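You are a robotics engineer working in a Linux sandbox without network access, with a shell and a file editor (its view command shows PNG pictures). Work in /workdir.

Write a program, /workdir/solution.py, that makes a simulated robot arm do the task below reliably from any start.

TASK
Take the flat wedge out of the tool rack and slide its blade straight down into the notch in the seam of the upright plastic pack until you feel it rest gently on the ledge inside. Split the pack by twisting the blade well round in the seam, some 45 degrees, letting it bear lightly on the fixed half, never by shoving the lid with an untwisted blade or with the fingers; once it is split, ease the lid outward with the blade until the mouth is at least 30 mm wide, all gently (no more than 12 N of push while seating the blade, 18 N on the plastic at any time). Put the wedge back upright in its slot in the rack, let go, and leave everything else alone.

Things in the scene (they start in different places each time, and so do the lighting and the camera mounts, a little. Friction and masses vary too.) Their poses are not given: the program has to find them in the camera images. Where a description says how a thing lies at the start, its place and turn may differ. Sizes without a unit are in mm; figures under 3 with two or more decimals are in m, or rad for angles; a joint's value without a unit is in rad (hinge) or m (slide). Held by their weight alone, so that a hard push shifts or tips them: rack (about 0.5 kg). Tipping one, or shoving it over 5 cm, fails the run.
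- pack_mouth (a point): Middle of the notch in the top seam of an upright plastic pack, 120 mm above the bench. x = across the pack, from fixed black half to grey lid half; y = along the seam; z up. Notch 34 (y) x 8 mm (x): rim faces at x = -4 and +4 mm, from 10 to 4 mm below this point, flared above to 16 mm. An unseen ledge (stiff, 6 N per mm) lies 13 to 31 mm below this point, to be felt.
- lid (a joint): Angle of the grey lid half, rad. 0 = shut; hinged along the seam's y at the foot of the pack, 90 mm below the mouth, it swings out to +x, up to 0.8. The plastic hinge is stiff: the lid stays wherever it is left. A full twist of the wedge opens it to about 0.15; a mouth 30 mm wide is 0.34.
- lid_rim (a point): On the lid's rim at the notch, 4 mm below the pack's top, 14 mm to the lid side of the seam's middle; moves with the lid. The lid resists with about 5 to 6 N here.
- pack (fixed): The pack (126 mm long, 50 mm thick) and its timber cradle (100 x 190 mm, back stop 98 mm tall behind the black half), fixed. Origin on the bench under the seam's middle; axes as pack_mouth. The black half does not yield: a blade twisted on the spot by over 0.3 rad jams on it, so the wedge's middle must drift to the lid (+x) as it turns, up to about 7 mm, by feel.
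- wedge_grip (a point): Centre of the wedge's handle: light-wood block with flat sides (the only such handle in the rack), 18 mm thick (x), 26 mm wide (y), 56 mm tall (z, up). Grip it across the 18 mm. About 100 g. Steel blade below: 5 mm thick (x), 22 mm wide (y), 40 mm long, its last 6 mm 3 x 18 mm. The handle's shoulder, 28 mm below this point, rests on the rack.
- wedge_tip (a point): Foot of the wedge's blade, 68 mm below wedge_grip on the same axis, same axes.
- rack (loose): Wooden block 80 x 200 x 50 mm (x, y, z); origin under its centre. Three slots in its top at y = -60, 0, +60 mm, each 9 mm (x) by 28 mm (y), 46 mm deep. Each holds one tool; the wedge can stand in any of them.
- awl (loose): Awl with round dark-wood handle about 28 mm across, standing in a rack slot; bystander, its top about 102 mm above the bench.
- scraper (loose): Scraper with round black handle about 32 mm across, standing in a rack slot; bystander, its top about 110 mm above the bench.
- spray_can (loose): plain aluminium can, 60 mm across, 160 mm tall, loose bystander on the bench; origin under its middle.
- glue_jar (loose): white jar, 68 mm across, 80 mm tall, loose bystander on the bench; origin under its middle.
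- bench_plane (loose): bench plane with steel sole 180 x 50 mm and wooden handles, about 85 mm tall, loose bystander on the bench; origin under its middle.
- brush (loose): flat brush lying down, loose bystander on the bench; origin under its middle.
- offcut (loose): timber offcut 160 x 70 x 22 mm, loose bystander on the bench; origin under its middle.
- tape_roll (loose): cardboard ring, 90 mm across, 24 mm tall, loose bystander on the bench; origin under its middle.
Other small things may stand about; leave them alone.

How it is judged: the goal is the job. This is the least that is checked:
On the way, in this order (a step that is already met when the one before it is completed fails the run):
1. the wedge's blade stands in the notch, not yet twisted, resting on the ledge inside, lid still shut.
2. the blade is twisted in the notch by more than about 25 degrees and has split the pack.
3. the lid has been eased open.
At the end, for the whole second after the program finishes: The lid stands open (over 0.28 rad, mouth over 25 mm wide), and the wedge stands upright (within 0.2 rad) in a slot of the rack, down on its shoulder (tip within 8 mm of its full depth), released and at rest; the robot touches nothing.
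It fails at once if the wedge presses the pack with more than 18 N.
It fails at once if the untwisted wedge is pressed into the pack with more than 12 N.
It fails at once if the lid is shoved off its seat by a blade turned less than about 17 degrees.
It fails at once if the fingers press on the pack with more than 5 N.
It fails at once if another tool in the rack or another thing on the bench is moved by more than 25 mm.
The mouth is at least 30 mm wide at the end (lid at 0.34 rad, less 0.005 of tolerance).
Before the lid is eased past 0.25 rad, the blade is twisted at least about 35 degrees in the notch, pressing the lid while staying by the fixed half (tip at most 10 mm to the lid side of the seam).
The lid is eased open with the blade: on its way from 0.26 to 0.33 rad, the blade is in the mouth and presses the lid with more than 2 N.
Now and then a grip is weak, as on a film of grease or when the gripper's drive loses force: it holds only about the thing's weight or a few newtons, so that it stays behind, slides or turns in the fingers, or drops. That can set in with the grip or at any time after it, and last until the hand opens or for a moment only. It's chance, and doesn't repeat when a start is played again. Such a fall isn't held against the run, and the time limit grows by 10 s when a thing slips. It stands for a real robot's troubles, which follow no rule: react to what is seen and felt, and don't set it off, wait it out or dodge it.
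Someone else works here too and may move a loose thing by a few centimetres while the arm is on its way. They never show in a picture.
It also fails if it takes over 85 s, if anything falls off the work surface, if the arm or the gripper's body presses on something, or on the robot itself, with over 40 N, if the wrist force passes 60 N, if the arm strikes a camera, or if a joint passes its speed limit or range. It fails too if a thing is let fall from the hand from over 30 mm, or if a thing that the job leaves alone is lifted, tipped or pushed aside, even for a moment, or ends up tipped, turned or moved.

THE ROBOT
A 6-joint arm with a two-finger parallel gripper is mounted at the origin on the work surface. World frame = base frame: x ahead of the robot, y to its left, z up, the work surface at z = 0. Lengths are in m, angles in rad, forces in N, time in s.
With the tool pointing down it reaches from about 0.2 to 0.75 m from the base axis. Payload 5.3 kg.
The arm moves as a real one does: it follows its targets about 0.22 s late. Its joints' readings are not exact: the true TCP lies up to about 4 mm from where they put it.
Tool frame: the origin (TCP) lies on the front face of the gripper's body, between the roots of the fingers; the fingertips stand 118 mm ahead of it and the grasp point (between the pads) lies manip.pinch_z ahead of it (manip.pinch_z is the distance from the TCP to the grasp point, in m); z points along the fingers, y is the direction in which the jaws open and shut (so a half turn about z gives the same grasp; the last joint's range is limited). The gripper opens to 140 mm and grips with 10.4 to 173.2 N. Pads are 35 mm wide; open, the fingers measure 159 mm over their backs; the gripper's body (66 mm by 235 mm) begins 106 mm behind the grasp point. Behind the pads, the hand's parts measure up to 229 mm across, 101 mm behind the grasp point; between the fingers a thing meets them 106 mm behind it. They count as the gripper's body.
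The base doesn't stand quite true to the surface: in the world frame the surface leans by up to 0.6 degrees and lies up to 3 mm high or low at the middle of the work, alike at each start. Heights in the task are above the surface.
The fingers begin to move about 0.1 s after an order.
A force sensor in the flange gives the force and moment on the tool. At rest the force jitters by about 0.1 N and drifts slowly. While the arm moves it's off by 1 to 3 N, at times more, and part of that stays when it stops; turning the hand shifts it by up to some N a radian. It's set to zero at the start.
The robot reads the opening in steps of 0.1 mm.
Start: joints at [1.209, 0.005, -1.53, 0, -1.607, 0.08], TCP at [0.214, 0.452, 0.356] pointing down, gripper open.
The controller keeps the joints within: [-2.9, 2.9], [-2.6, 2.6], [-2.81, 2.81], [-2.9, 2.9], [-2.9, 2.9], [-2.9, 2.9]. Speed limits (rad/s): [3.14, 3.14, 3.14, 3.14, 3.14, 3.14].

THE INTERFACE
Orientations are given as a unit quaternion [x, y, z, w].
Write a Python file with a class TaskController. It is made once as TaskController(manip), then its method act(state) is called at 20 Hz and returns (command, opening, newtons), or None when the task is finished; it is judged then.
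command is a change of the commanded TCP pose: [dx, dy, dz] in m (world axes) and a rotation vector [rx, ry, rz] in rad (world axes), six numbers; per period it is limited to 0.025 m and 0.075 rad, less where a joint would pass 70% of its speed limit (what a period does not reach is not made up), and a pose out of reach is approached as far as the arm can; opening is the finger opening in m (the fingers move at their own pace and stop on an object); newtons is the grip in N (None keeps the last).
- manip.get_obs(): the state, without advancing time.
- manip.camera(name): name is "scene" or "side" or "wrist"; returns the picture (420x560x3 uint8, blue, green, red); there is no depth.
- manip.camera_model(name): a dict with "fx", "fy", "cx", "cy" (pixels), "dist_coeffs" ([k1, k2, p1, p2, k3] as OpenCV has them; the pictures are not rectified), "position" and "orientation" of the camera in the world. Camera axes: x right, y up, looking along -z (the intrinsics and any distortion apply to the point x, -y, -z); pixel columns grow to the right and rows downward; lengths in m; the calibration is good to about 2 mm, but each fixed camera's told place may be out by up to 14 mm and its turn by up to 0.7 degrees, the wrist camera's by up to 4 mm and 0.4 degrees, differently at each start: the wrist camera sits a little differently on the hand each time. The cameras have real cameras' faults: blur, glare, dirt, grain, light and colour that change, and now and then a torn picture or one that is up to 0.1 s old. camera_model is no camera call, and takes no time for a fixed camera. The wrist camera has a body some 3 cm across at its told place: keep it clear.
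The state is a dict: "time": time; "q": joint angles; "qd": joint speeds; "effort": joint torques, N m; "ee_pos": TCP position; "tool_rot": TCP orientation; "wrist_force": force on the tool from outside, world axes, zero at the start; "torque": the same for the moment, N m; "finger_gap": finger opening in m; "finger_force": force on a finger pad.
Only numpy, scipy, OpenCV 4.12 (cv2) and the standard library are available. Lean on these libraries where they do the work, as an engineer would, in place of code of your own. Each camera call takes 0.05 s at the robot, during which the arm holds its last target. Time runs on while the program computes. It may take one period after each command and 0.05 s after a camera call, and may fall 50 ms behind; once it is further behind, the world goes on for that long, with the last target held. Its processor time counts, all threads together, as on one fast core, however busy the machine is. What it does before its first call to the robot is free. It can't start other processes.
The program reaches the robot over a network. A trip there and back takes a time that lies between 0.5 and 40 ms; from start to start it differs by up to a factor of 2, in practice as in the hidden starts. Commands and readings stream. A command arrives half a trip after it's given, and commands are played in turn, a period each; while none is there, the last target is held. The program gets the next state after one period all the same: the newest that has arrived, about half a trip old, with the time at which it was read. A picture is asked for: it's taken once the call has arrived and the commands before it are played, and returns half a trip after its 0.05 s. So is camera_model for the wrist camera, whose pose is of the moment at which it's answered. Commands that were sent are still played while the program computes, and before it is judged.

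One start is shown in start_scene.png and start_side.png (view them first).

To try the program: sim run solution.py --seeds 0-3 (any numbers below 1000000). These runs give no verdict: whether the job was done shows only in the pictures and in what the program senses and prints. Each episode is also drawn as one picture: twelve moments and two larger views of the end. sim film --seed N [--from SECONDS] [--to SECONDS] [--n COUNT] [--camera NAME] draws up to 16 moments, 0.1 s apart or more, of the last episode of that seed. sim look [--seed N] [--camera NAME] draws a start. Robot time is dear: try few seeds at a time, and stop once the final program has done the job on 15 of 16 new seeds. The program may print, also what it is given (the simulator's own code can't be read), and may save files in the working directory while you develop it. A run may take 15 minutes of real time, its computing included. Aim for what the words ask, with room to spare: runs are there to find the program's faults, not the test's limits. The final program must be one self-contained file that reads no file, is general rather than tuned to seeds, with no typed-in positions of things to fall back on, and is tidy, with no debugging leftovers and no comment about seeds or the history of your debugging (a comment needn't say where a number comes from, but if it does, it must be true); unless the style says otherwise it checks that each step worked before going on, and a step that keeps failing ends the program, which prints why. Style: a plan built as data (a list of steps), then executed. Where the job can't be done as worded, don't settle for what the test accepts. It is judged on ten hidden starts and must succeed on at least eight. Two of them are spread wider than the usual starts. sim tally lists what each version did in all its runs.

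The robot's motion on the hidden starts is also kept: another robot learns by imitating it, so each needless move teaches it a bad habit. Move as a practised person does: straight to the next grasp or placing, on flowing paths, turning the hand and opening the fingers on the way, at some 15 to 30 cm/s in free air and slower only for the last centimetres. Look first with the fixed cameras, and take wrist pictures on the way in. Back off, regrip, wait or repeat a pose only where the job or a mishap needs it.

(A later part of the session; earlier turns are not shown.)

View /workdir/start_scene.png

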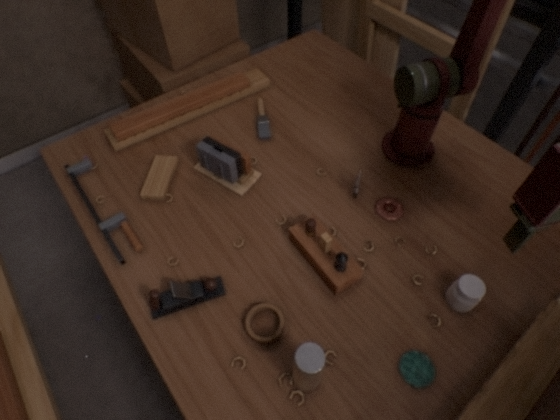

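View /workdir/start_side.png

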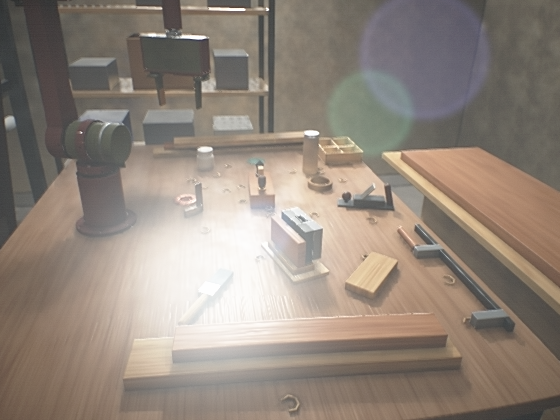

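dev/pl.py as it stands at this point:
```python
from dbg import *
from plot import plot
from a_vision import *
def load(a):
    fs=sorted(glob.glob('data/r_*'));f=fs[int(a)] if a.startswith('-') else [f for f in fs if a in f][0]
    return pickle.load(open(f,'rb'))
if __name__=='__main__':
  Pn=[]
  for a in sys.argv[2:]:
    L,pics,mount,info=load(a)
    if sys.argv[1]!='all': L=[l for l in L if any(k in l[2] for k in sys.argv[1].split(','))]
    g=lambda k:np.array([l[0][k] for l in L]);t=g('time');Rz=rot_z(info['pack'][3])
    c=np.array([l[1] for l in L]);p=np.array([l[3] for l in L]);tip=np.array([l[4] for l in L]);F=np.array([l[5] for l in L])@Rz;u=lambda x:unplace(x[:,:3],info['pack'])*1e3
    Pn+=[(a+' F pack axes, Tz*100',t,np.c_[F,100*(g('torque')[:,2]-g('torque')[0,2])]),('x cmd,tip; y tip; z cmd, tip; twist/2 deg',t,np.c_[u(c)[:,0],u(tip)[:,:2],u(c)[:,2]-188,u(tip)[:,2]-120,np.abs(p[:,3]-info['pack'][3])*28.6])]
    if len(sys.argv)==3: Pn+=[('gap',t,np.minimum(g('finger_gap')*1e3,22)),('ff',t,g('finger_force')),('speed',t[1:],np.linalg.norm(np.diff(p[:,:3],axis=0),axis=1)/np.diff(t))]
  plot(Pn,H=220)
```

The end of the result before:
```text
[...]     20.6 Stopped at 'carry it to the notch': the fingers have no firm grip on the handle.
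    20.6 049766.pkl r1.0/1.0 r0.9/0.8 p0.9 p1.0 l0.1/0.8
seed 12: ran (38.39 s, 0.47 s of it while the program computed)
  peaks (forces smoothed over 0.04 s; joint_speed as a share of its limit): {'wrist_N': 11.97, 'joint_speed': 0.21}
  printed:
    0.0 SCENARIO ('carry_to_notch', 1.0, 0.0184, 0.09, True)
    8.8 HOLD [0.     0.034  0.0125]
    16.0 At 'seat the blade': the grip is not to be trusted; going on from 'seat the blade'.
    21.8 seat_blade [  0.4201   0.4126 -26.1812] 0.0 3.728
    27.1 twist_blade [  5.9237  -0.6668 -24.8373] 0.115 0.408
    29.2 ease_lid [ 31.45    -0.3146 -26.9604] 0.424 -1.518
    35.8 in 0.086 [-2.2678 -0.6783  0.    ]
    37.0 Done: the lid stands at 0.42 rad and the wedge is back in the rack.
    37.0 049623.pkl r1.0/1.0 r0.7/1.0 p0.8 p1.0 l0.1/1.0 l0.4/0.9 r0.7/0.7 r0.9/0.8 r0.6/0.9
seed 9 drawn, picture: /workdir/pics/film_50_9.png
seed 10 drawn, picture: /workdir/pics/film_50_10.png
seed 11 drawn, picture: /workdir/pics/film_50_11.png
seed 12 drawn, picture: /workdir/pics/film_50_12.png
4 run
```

```bash
cd /workdir; cat > dev/tb.py <<'E'
from pl import *
L,pics,mount,info=load(sys.argv[1]);Rz=rot_z(info['pack'][3])
for l in L:
    s=l[0]
    if float(sys.argv[2])<=s['time']<=float(sys.argv[3]):
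        u=lambda x:(unplace(x[:3],info['pack'])*1e3)
        print('%.2f'%s['time'],l[2][:8],'cmd',(u(l[1])-[0,0,188]).round(1),'tip',(u(l[4])-[0,0,120]).round(1),'tw %.2f'%(l[3][3]-info['pack'][3]),'F',(l[5]@Rz).round(1),'gap %.1f ff %.0f'%(s['finger_gap']*1e3,s.get('true_ff',s['finger_force'])))
E
python3 dev/tb.py 048972 5.6 7; echo; python3 dev/tb.py 049522 31.1 33; echo;python3 dev/tb.py 049522 59.8 60.7; echo; python3 dev/tb.py 049766 19.3 21; python3 dev/tb.py 049766 15.4 19.3 | awk 'NR%8==0'
```

```text
5.62 draw_wed cmd [ 114.3  328.8 -111. ] tip [ 114.5  329.3 -110.6] tw 0.08 F [-0.2  0.1  1.8] gap 17.9 ff 10
5.67 draw_wed cmd [ 114.3  328.8 -110.1] tip [ 114.5  329.3 -110.6] tw 0.08 F [-0.2  0.1  1.3] gap 17.9 ff 10
5.72 draw_wed cmd [ 114.3  328.8 -108.3] tip [ 114.5  329.3 -110.6] tw 0.08 F [0.  0.  0.2] gap 18.4 ff 0
5.78 draw_wed cmd [ 114.3  328.8 -105.6] tip [ 114.5  329.3 -110.6] tw 0.08 F [-0.   0.   0.2] gap 18.5 ff 0
5.83 draw_wed cmd [ 114.3  328.8 -101.6] tip [ 114.5  329.3 -110.6] tw 0.08 F [0.  0.  0.5] gap 18.6 ff 0
5.88 draw_wed cmd [114.3 328.8 -96.3] tip [ 114.5  329.3 -110.6] tw 0.08 F [0.1 0.  0.3] gap 18.6 ff 0
5.92 draw_wed cmd [114.3 328.8 -89.7] tip [ 114.5  329.3 -110.6] tw 0.08 F [0.  0.1 0.4] gap 18.6 ff 0
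5.97 draw_wed cmd [114.3 328.8 -81.8] tip [ 114.2  329.3 -110.6] tw 0.08 F [ 0.4  0.1 -0.7] gap 18.6 ff 0
6.03 draw_wed cmd [114.3 328.8 -72.7] tip [ 112.8  329.1 -109.4] tw 0.08 F [ 0.1 -0.  -1.4] gap 18.6 ff 0
6.08 draw_wed cmd [114.3 328.8 -62.6] tip [ 111.7  328.9 -106.7] tw 0.08 F [ 0.2  0.  -1.9] gap 18.6 ff 0
6.12 draw_wed cmd [114.3 328.8 -51.6] tip [ 111.2  328.8 -102.2] tw 0.08 F [ 0.1  0.  -2. ] gap 18.6 ff 0
6.17 reset_in cmd [ 114.3  328.8 -102.4] tip [ 111.9  330.2 -102.3] tw 0.08 F [-0.   0.1 -0.1] gap 18.6 ff 0
6.28 reset_in cmd [ 114.3  328.8 -102.4] tip [112.9 330.3 -93. ] tw 0.08 F [-0.   0.   1.3] gap 18.6 ff 0
6.33 reset_in cmd [ 114.3  328.8 -102.4] tip [114.3 330.5 -85.6] tw 0.08 F [0.1 0.  5.1] gap 18.6 ff 0
6.38 reset_in cmd [ 114.3  328.8 -102.4] tip [115.  330.6 -83.6] tw 0.08 F [-0.9 -0.   1.4] gap 18.6 ff 0
6.43 reset_in cmd [ 114.3  328.8 -102.4] tip [114.6 330.6 -84.4] tw 0.08 F [-0.   0.   2.9] gap 18.6 ff 0
6.48 reset_in cmd [ 114.3  328.8 -102.4] tip [115.  330.6 -86.9] tw 0.08 F [0.  0.  0.6] gap 18.6 ff 0
6.53 reset_in cmd [ 114.3  328.8 -102.4] tip [115.5 330.7 -89.7] tw 0.08 F [ 0.1  0.  -0.2] gap 18.6 ff 0
6.58 reset_in cmd [ 114.3  328.8 -102.4] tip [115.7 330.7 -91.5] tw 0.08 F [-3.9 -0.4 23.3] gap 18.6 ff 12
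6.63 reset_in cmd [ 114.3  328.8 -102.4] tip [116.2 330.7 -91.7] tw 0.08 F [-6.6 -0.9 37.6] gap 18.6 ff 18
6.68 reset_in cmd [ 114.3  328.8 -102.4] tip [116.5 330.5 -91.9] tw 0.08 F [-8.7  1.  42. ] gap 18.6 ff 21
6.73 reset_in cmd [114.3 328.8 -91.9] tip [116.8 330.1 -91.9] tw 0.08 F [-4.9  2.2 21.5] gap 18.6 ff 23
6.78 reset_in cmd [114.3 328.8 -91.9] tip [117.1 329.8 -91.9] tw 0.08 F [-5.5  2.5 23.4] gap 18.6 ff 24

31.20 ease_lid cmd [  8.5   2.1 -13.9] tip [  7.8   2.6 -13.6] tw -0.81 F [-1.9  0.1 -0.6] gap 17.7 ff 70
31.25 ease_lid cmd [  8.9   2.1 -13.9] tip [  7.9   2.6 -13.6] tw -0.82 F [-2.   0.2 -0.9] gap 17.7 ff 70
31.30 ease_lid cmd [  9.5   2.1 -13.9] tip [  7.9   2.6 -13.6] tw -0.82 F [-2.2  0.2 -0.8] gap 17.7 ff 70
31.35 ease_lid cmd [ 10.2   2.1 -13.9] tip [  8.    2.6 -13.6] tw -0.83 F [-2.6  0.3 -0.4] gap 17.7 ff 70
31.40 ease_lid cmd [ 10.9   2.1 -13.9] tip [  8.1   2.6 -13.6] tw -0.83 F [-3.3  0.4 -0.4] gap 17.7 ff 70
31.45 ease_lid cmd [ 11.6   2.1 -13.9] tip [  8.2   2.6 -13.6] tw -0.83 F [-4.2  0.7 -0.4] gap 17.7 ff 70
31.50 ease_lid cmd [ 12.3   2.1 -13.9] tip [  8.5   2.6 -13.6] tw -0.84 F [-5.2  1.  -0.5] gap 17.7 ff 70
31.55 ease_lid cmd [ 13.    2.1 -13.9] tip [  8.8   2.6 -13.7] tw -0.84 F [-5.6  1.  -0.3] gap 17.7 ff 70
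31.60 ease_lid cmd [ 13.7   2.1 -13.9] tip [  9.3   2.6 -13.7] tw -0.84 F [-5.6  0.8 -0.8] gap 17.7 ff 70
31.65 ease_lid cmd [ 14.4   2.1 -13.9] tip [  9.9   2.6 -13.8] tw -0.84 F [-5.7  0.7 -0.1] gap 17.7 ff 70
31.70 ease_lid cmd [ 15.1   2.1 -13.9] tip [ 10.5   2.5 -13.8] tw -0.84 F [-5.7  0.5 -0.8] gap 17.7 ff 70
31.75 ease_lid cmd [ 15.    2.1 -13.9] tip [ 11.1   2.5 -13.9] tw -0.84 F [-5.7  0.4 -0.4] gap 17.7 ff 70
31.80 ease_lid cmd [ 14.4   2.1 -13.9] tip [ 11.7   2.5 -13.9] tw -0.84 F [-5.8  0.3 -0.6] gap 17.7 ff 70
31.85 ease_lid cmd [ 13.3   2.1 -13.9] tip [ 12.4   2.4 -13.9] tw -0.84 F [-5.7  0.2 -0.2] gap 17.7 ff 70
31.90 ease_lid cmd [ 12.2   2.1 -13.9] tip [ 12.9   2.4 -14. ] tw -0.84 F [-5.6  0.1 -0.5] gap 17.7 ff 70
31.95 ease_lid cmd [ 11.7   2.1 -13.9] tip [ 13.1   2.3 -14. ] tw -0.82 F [-5.4 -0.3 -0.1] gap 17.7 ff 70
32.00 ease_lid cmd [ 11.6   2.1 -13.9] tip [ 13.2   2.3 -14. ] tw -0.79 F [-4.7 -1.1  0.1] gap 17.7 ff 70
32.05 ease_lid cmd [ 11.6   2.1 -13.9] tip [ 13.2   2.3 -13.9] tw -0.75 F [-3.4 -0.9 -0.4] gap 17.7 ff 70
32.10 ease_lid cmd [ 11.6   2.1 -13.9] tip [ 13.2   2.3 -13.9] tw -0.70 F [-2.3 -0.6  0.9] gap 17.7 ff 70
32.15 ease_lid cmd [ 11.6   2.1 -14. ] tip [ 13.3   2.3 -13.9] tw -0.61 F [-0.6 -0.2 -0.4] gap 17.7 ff 70
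32.27 ease_lid cmd [ 11.6   2.1 -14.3] tip [ 13.3   2.3 -13.9] tw -0.59 F [-0.3 -0.1 -0.5] gap 17.7 ff 70
32.32 ease_lid cmd [ 11.6   2.1 -15. ] tip [ 13.3   2.3 -13.9] tw -0.57 F [-0.2 -0.2  0. ] gap 17.7 ff 70
32.37 ease_lid cmd [ 11.6   2.1 -16.3] tip [ 13.3   2.3 -13.9] tw -0.56 F [-0.1 -0.1 -0.4] gap 17.7 ff 70
32.42 ease_lid cmd [ 11.6   2.1 -18.1] tip [ 13.3   2.3 -13.9] tw -0.56 F [0.2 0.1 0.4] gap 17.7 ff 70
32.47 ease_lid cmd [ 11.6   2.1 -20.1] tip [ 12.8   2.  -14.5] tw -0.55 F [ 0.  -0.   0.1] gap 17.7 ff 70
32.52 ease_lid cmd [ 11.6   2.1 -22.1] tip [ 11.8   1.5 -15.6] tw -0.55 F [ 0.4 -0.1  0.7] gap 17.7 ff 70
32.57 ease_lid cmd [ 11.6   2.1 -23.9] tip [ 11.4   0.9 -16.9] tw -0.54 F [ 1.2 -0.1  0.6] gap 17.7 ff 70
32.62 ease_lid cmd [ 11.6   2.1 -25.2] tip [ 11.6   0.6 -18.4] tw -0.54 F [ 1.2 -0.2 -0. ] gap 17.7 ff 70
32.67 ease_lid cmd [ 11.6   2.1 -25.9] tip [ 11.7   0.6 -19.7] tw -0.54 F [ 1.  -0.1  0.3] gap 17.7 ff 70
32.72 ease_lid cmd [ 11.6   2.1 -26.3] tip [ 11.7   0.7 -21. ] tw -0.54 F [ 0.5 -0.2  2.2] gap 17.7 ff 70
32.77 ease_lid cmd [ 11.7   2.1 -26.3] tip [ 11.8   0.7 -21.9] tw -0.54 F [-0.5 -0.6  6.1] gap 17.7 ff 70
32.82 ease_lid cmd [ 12.    2.1 -26.3] tip [ 11.9   0.8 -22.4] tw -0.54 F [-1.3 -1.   8.3] gap 17.7 ff 70
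32.87 leave_pa cmd [ 12.    2.1 -22.9] tip [ 12.    0.8 -22.9] tw -0.54 F [-1.7 -1.1 10.3] gap 17.7 ff 70
32.92 leave_pa cmd [ 12.    2.1 -22.9] tip [ 12.1   0.8 -23.2] tw -0.54 F [-2.1 -1.3 11.4] gap 17.7 ff 70
32.97 leave_pa cmd [ 12.    2.1 -22.9] tip [ 12.1   0.8 -23.3] tw -0.54 F [-2.3 -1.4 11.4] gap 17.7 ff 70

59.82 ease_lid cmd [ 13.6  -0.  -14. ] tip [ 10.2   0.2 -13.6] tw -0.84 F [-0.1 -0.1 -0.5] gap 17.7 ff 70
59.87 ease_lid cmd [ 13.6  -0.  -14. ] tip [ 10.9   0.2 -13.6] tw -0.84 F [-0.  -0.1 -0.5] gap 17.7 ff 70
59.92 ease_lid cmd [ 13.  -0. -14.] tip [ 11.5   0.2 -13.6] tw -0.84 F [-0.1 -0.1 -0.5] gap 17.7 ff 70
59.97 ease_lid cmd [ 11.9  -0.  -14. ] tip [ 12.2   0.2 -13.6] tw -0.84 F [-0.2 -0.1 -0.1] gap 17.7 ff 70
60.02 ease_lid cmd [ 10.8  -0.  -14. ] tip [ 12.5   0.2 -13.6] tw -0.84 F [-1.2  0.1  0.3] gap 17.7 ff 70
60.07 ease_lid cmd [ 10.2  -0.  -14. ] tip [ 12.6   0.1 -13.7] tw -0.82 F [-1.1 -0.3  0.9] gap 17.7 ff 70
60.12 ease_lid cmd [ 10.1  -0.  -14. ] tip [ 12.6   0.1 -13.7] tw -0.79 F [-0.7 -0.3  0.6] gap 17.7 ff 70
60.17 ease_lid cmd [ 10.1  -0.  -14. ] tip [ 12.6   0.1 -13.7] tw -0.70 F [-0.1 -0.1  0.5] gap 17.7 ff 70
60.27 ease_lid cmd [ 10.1  -0.  -14.3] tip [ 12.6   0.1 -13.7] tw -0.65 F [ 0.  -0.1 -0.8] gap 17.7 ff 70
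60.33 ease_lid cmd [ 10.1  -0.  -15.1] tip [ 12.6   0.1 -13.7] tw -0.62 F [-0.  -0.1 -0.2] gap 17.7 ff 70
60.38 ease_lid cmd [ 10.1  -0.  -16.4] tip [ 12.6   0.1 -13.7] tw -0.59 F [-0.  -0.1 -0.2] gap 17.7 ff 70
60.42 ease_lid cmd [ 10.1  -0.  -18.2] tip [ 12.6   0.1 -13.7] tw -0.58 F [-0.  -0.1 -0.3] gap 17.7 ff 70
60.48 ease_lid cmd [ 10.1  -0.  -20.2] tip [ 12.6   0.1 -13.7] tw -0.56 F [0.6 0.1 1. ] gap 17.7 ff 70
60.52 ease_lid cmd [ 10.1  -0.  -22.3] tip [ 11.8  -0.3 -14.5] tw -0.56 F [ 0.1 -0.1  0.8] gap 17.7 ff 70
60.58 ease_lid cmd [ 10.1  -0.  -24.1] tip [ 10.6  -1.  -15.8] tw -0.55 F [0.9 0.3 4.4] gap 17.7 ff 70
60.62 leave_pa cmd [ 10.1  -0.  -17.2] tip [  9.9  -1.3 -17.2] tw -0.55 F [-0.6 -0.7 11.5] gap 17.7 ff 70
60.67 leave_pa cmd [ 10.1  -0.  -17.2] tip [  9.8  -1.4 -18.4] tw -0.55 F [-1.5 -1.1 16.8] gap 17.7 ff 70

19.33 twist_bl cmd [  6.2  -0.  -21.3] tip [  5.8  -0.  -20.7] tw -0.78 F [-1.9  0.3 -0.6] gap 18.1 ff 6
19.38 twist_bl cmd [  6.3  -0.  -21.3] tip [  5.8  -0.  -20.8] tw -0.79 F [-1.8  0.4 -0.9] gap 18.1 ff 6
19.43 rescue_f cmd [  6.4  -0.  -20.8] tip [  6.3  -0.  -20.8] tw -0.81 F [-3.4  0.7  0.2] gap 18.1 ff 6
19.55 rescue_f cmd [  6.4  -0.  -20.8] tip [  6.3   0.  -20.9] tw -0.81 F [-3.3  0.6  0.5] gap 18.1 ff 7
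19.60 rescue_f cmd [  6.4  -0.  -20.8] tip [  6.4   0.  -20.9] tw -0.82 F [-3.1  0.6  0.4] gap 18.1 ff 7
19.65 rescue_f cmd [  6.4  -0.  -20.8] tip [  6.9   0.1 -20.7] tw -0.83 F [0.1 0.1 0.2] gap 22.5 ff 0
19.70 rescue_f cmd [  6.4  -0.  -20.8] tip [  7.6   0.1 -20.3] tw -0.83 F [ 0.1 -0.1  0.3] gap 26.1 ff 0
19.75 rescue_f cmd [  6.4  -0.  -20.8] tip [  7.9   0.2 -20.1] tw -0.83 F [ 0.  -0.   0.1] gap 27.3 ff 0
19.80 rescue_f cmd [  6.4  -0.  -20.8] tip [  7.9   0.2 -20. ] tw -0.84 F [ 0.1 -0.   0.2] gap 27.7 ff 0
19.85 rescue_f cmd [  6.4  -0.  -20.8] tip [  7.9   0.2 -20. ] tw -0.84 F [ 0.  -0.   0.2] gap 27.9 ff 0
19.90 rescue_f cmd [  6.4  -0.  -20.8] tip [  7.9   0.2 -20. ] tw -0.84 F [ 0.  -0.   0.3] gap 28.0 ff 0
19.95 rescue_f cmd [  6.4  -0.  -20.8] tip [  7.9   0.2 -20. ] tw -0.84 F [-1.2  0.4 -0.3] gap 23.0 ff 1
20.00 rescue_f cmd [  6.4  -0.  -20.8] tip [  7.9   0.2 -20. ] tw -0.84 F [-1.9  1.2  1.8] gap 11.7 ff 1
20.05 rescue_f cmd [  6.4  -0.  -20.8] tip [  7.9   0.2 -20. ] tw -0.84 F [-1.4  0.9  2.3] gap 4.1 ff 5
20.10 rescue_f cmd [  6.4  -0.  -20.8] tip [  7.9   0.2 -20. ] tw -0.84 F [-1.4  0.1  2.6] gap 1.8 ff 20
20.15 rescue_f cmd [  6.4  -0.  -20.8] tip [  7.9   0.2 -20. ] tw -0.84 F [-1.3 -0.2  2.9] gap 1.0 ff 20
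20.20 rescue_f cmd [  6.4  -0.  -20.8] tip [  7.9   0.2 -20. ] tw -0.84 F [-1.3 -0.2  3.1] gap 0.8 ff 21
20.25 rescue_f cmd [  6.4  -0.  -20.8] tip [  7.9   0.2 -20. ] tw -0.84 F [-1.7 -0.2  0.4] gap 0.4 ff 1
20.30 rescue_f cmd [  6.4  -0.  -20.8] tip [  7.9   0.2 -20. ] tw -0.84 F [-1.7 -0.3  0.5] gap 0.4 ff 1
20.35 rescue_f cmd [  6.4  -0.  -20.8] tip [  7.9   0.2 -20. ] tw -0.84 F [-1.6 -0.2  1. ] gap 0.4 ff 1
20.40 rescue_f cmd [  6.4  -0.  -20.8] tip [  7.9   0.2 -20. ] tw -0.84 F [-1.6 -0.2  0.7] gap 0.4 ff 1
20.45 rescue_f cmd [  6.4  -0.  -20.8] tip [  7.9   0.2 -20. ] tw -0.84 F [-1.6 -0.2  0.6] gap 0.4 ff 1
20.50 rescue_f cmd [  6.4  -0.  -20.8] tip [  7.9   0.2 -20. ] tw -0.84 F [-1.6 -0.2  0.6] gap 0.4 ff 1
20.55 rescue_f cmd [  6.4  -0.  -20.8] tip [  7.9   0.2 -20. ] tw -0.84 F [-1.6 -0.2  0.6] gap 0.4 ff 1
20.60 rescue_f cmd [  6.4  -0.  -20. ] tip [  7.9   0.2 -20. ] tw -0.84 F [-1.6 -0.2  0.7] gap 0.4 ff 1
20.65 rescue_f cmd [  6.4  -0.  -20. ] tip [  7.9   0.2 -20. ] tw -0.84 F [-1.6 -0.2  0.6] gap 0.4 ff 1
15.78 twist_bl cmd [  0.5  -0.  -20.7] tip [ -0.2   0.6 -20.5] tw -0.13 F [0.  0.  0.1] gap 18.1 ff 3
16.18 twist_bl cmd [  1.5  -0.  -21. ] tip [  0.3   1.  -20. ] tw -0.20 F [-0.8 -0.8 -2.4] gap 18.1 ff 3
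16.58 twist_bl cmd [  2.4  -0.  -21.4] tip [  1.    1.6 -20. ] tw -0.25 F [-0.8 -0.6  1.1] gap 18.1 ff 4
16.98 twist_bl cmd [  3.3  -0.  -21.5] tip [  1.7   0.7 -21.1] tw -0.31 F [-2.2  1.6 -0. ] gap 18.1 ff 5
17.38 twist_bl cmd [  4.   -0.  -21.2] tip [  2.7   0.2 -21.2] tw -0.39 F [-2.8  0.7 -1.1] gap 18.1 ff 6
17.78 twist_bl cmd [  4.6  -0.  -21.1] tip [  3.6   0.3 -21. ] tw -0.47 F [-3.   0.  -1.5] gap 18.1 ff 7
18.18 twist_bl cmd [  5.1  -0.  -21.1] tip [  4.5   0.3 -20.6] tw -0.55 F [-4.   0.6 -1.6] gap 18.1 ff 8
18.58 twist_bl cmd [  5.4  -0.  -21.2] tip [  5.1   0.1 -20.5] tw -0.63 F [-3.9  0.9 -0.7] gap 18.1 ff 8
18.98 twist_bl cmd [  5.8  -0.  -21.3] tip [  5.5  -0.  -20.6] tw -0.71 F [-2.6  0.6 -0.1] gap 18.1 ff 7
```

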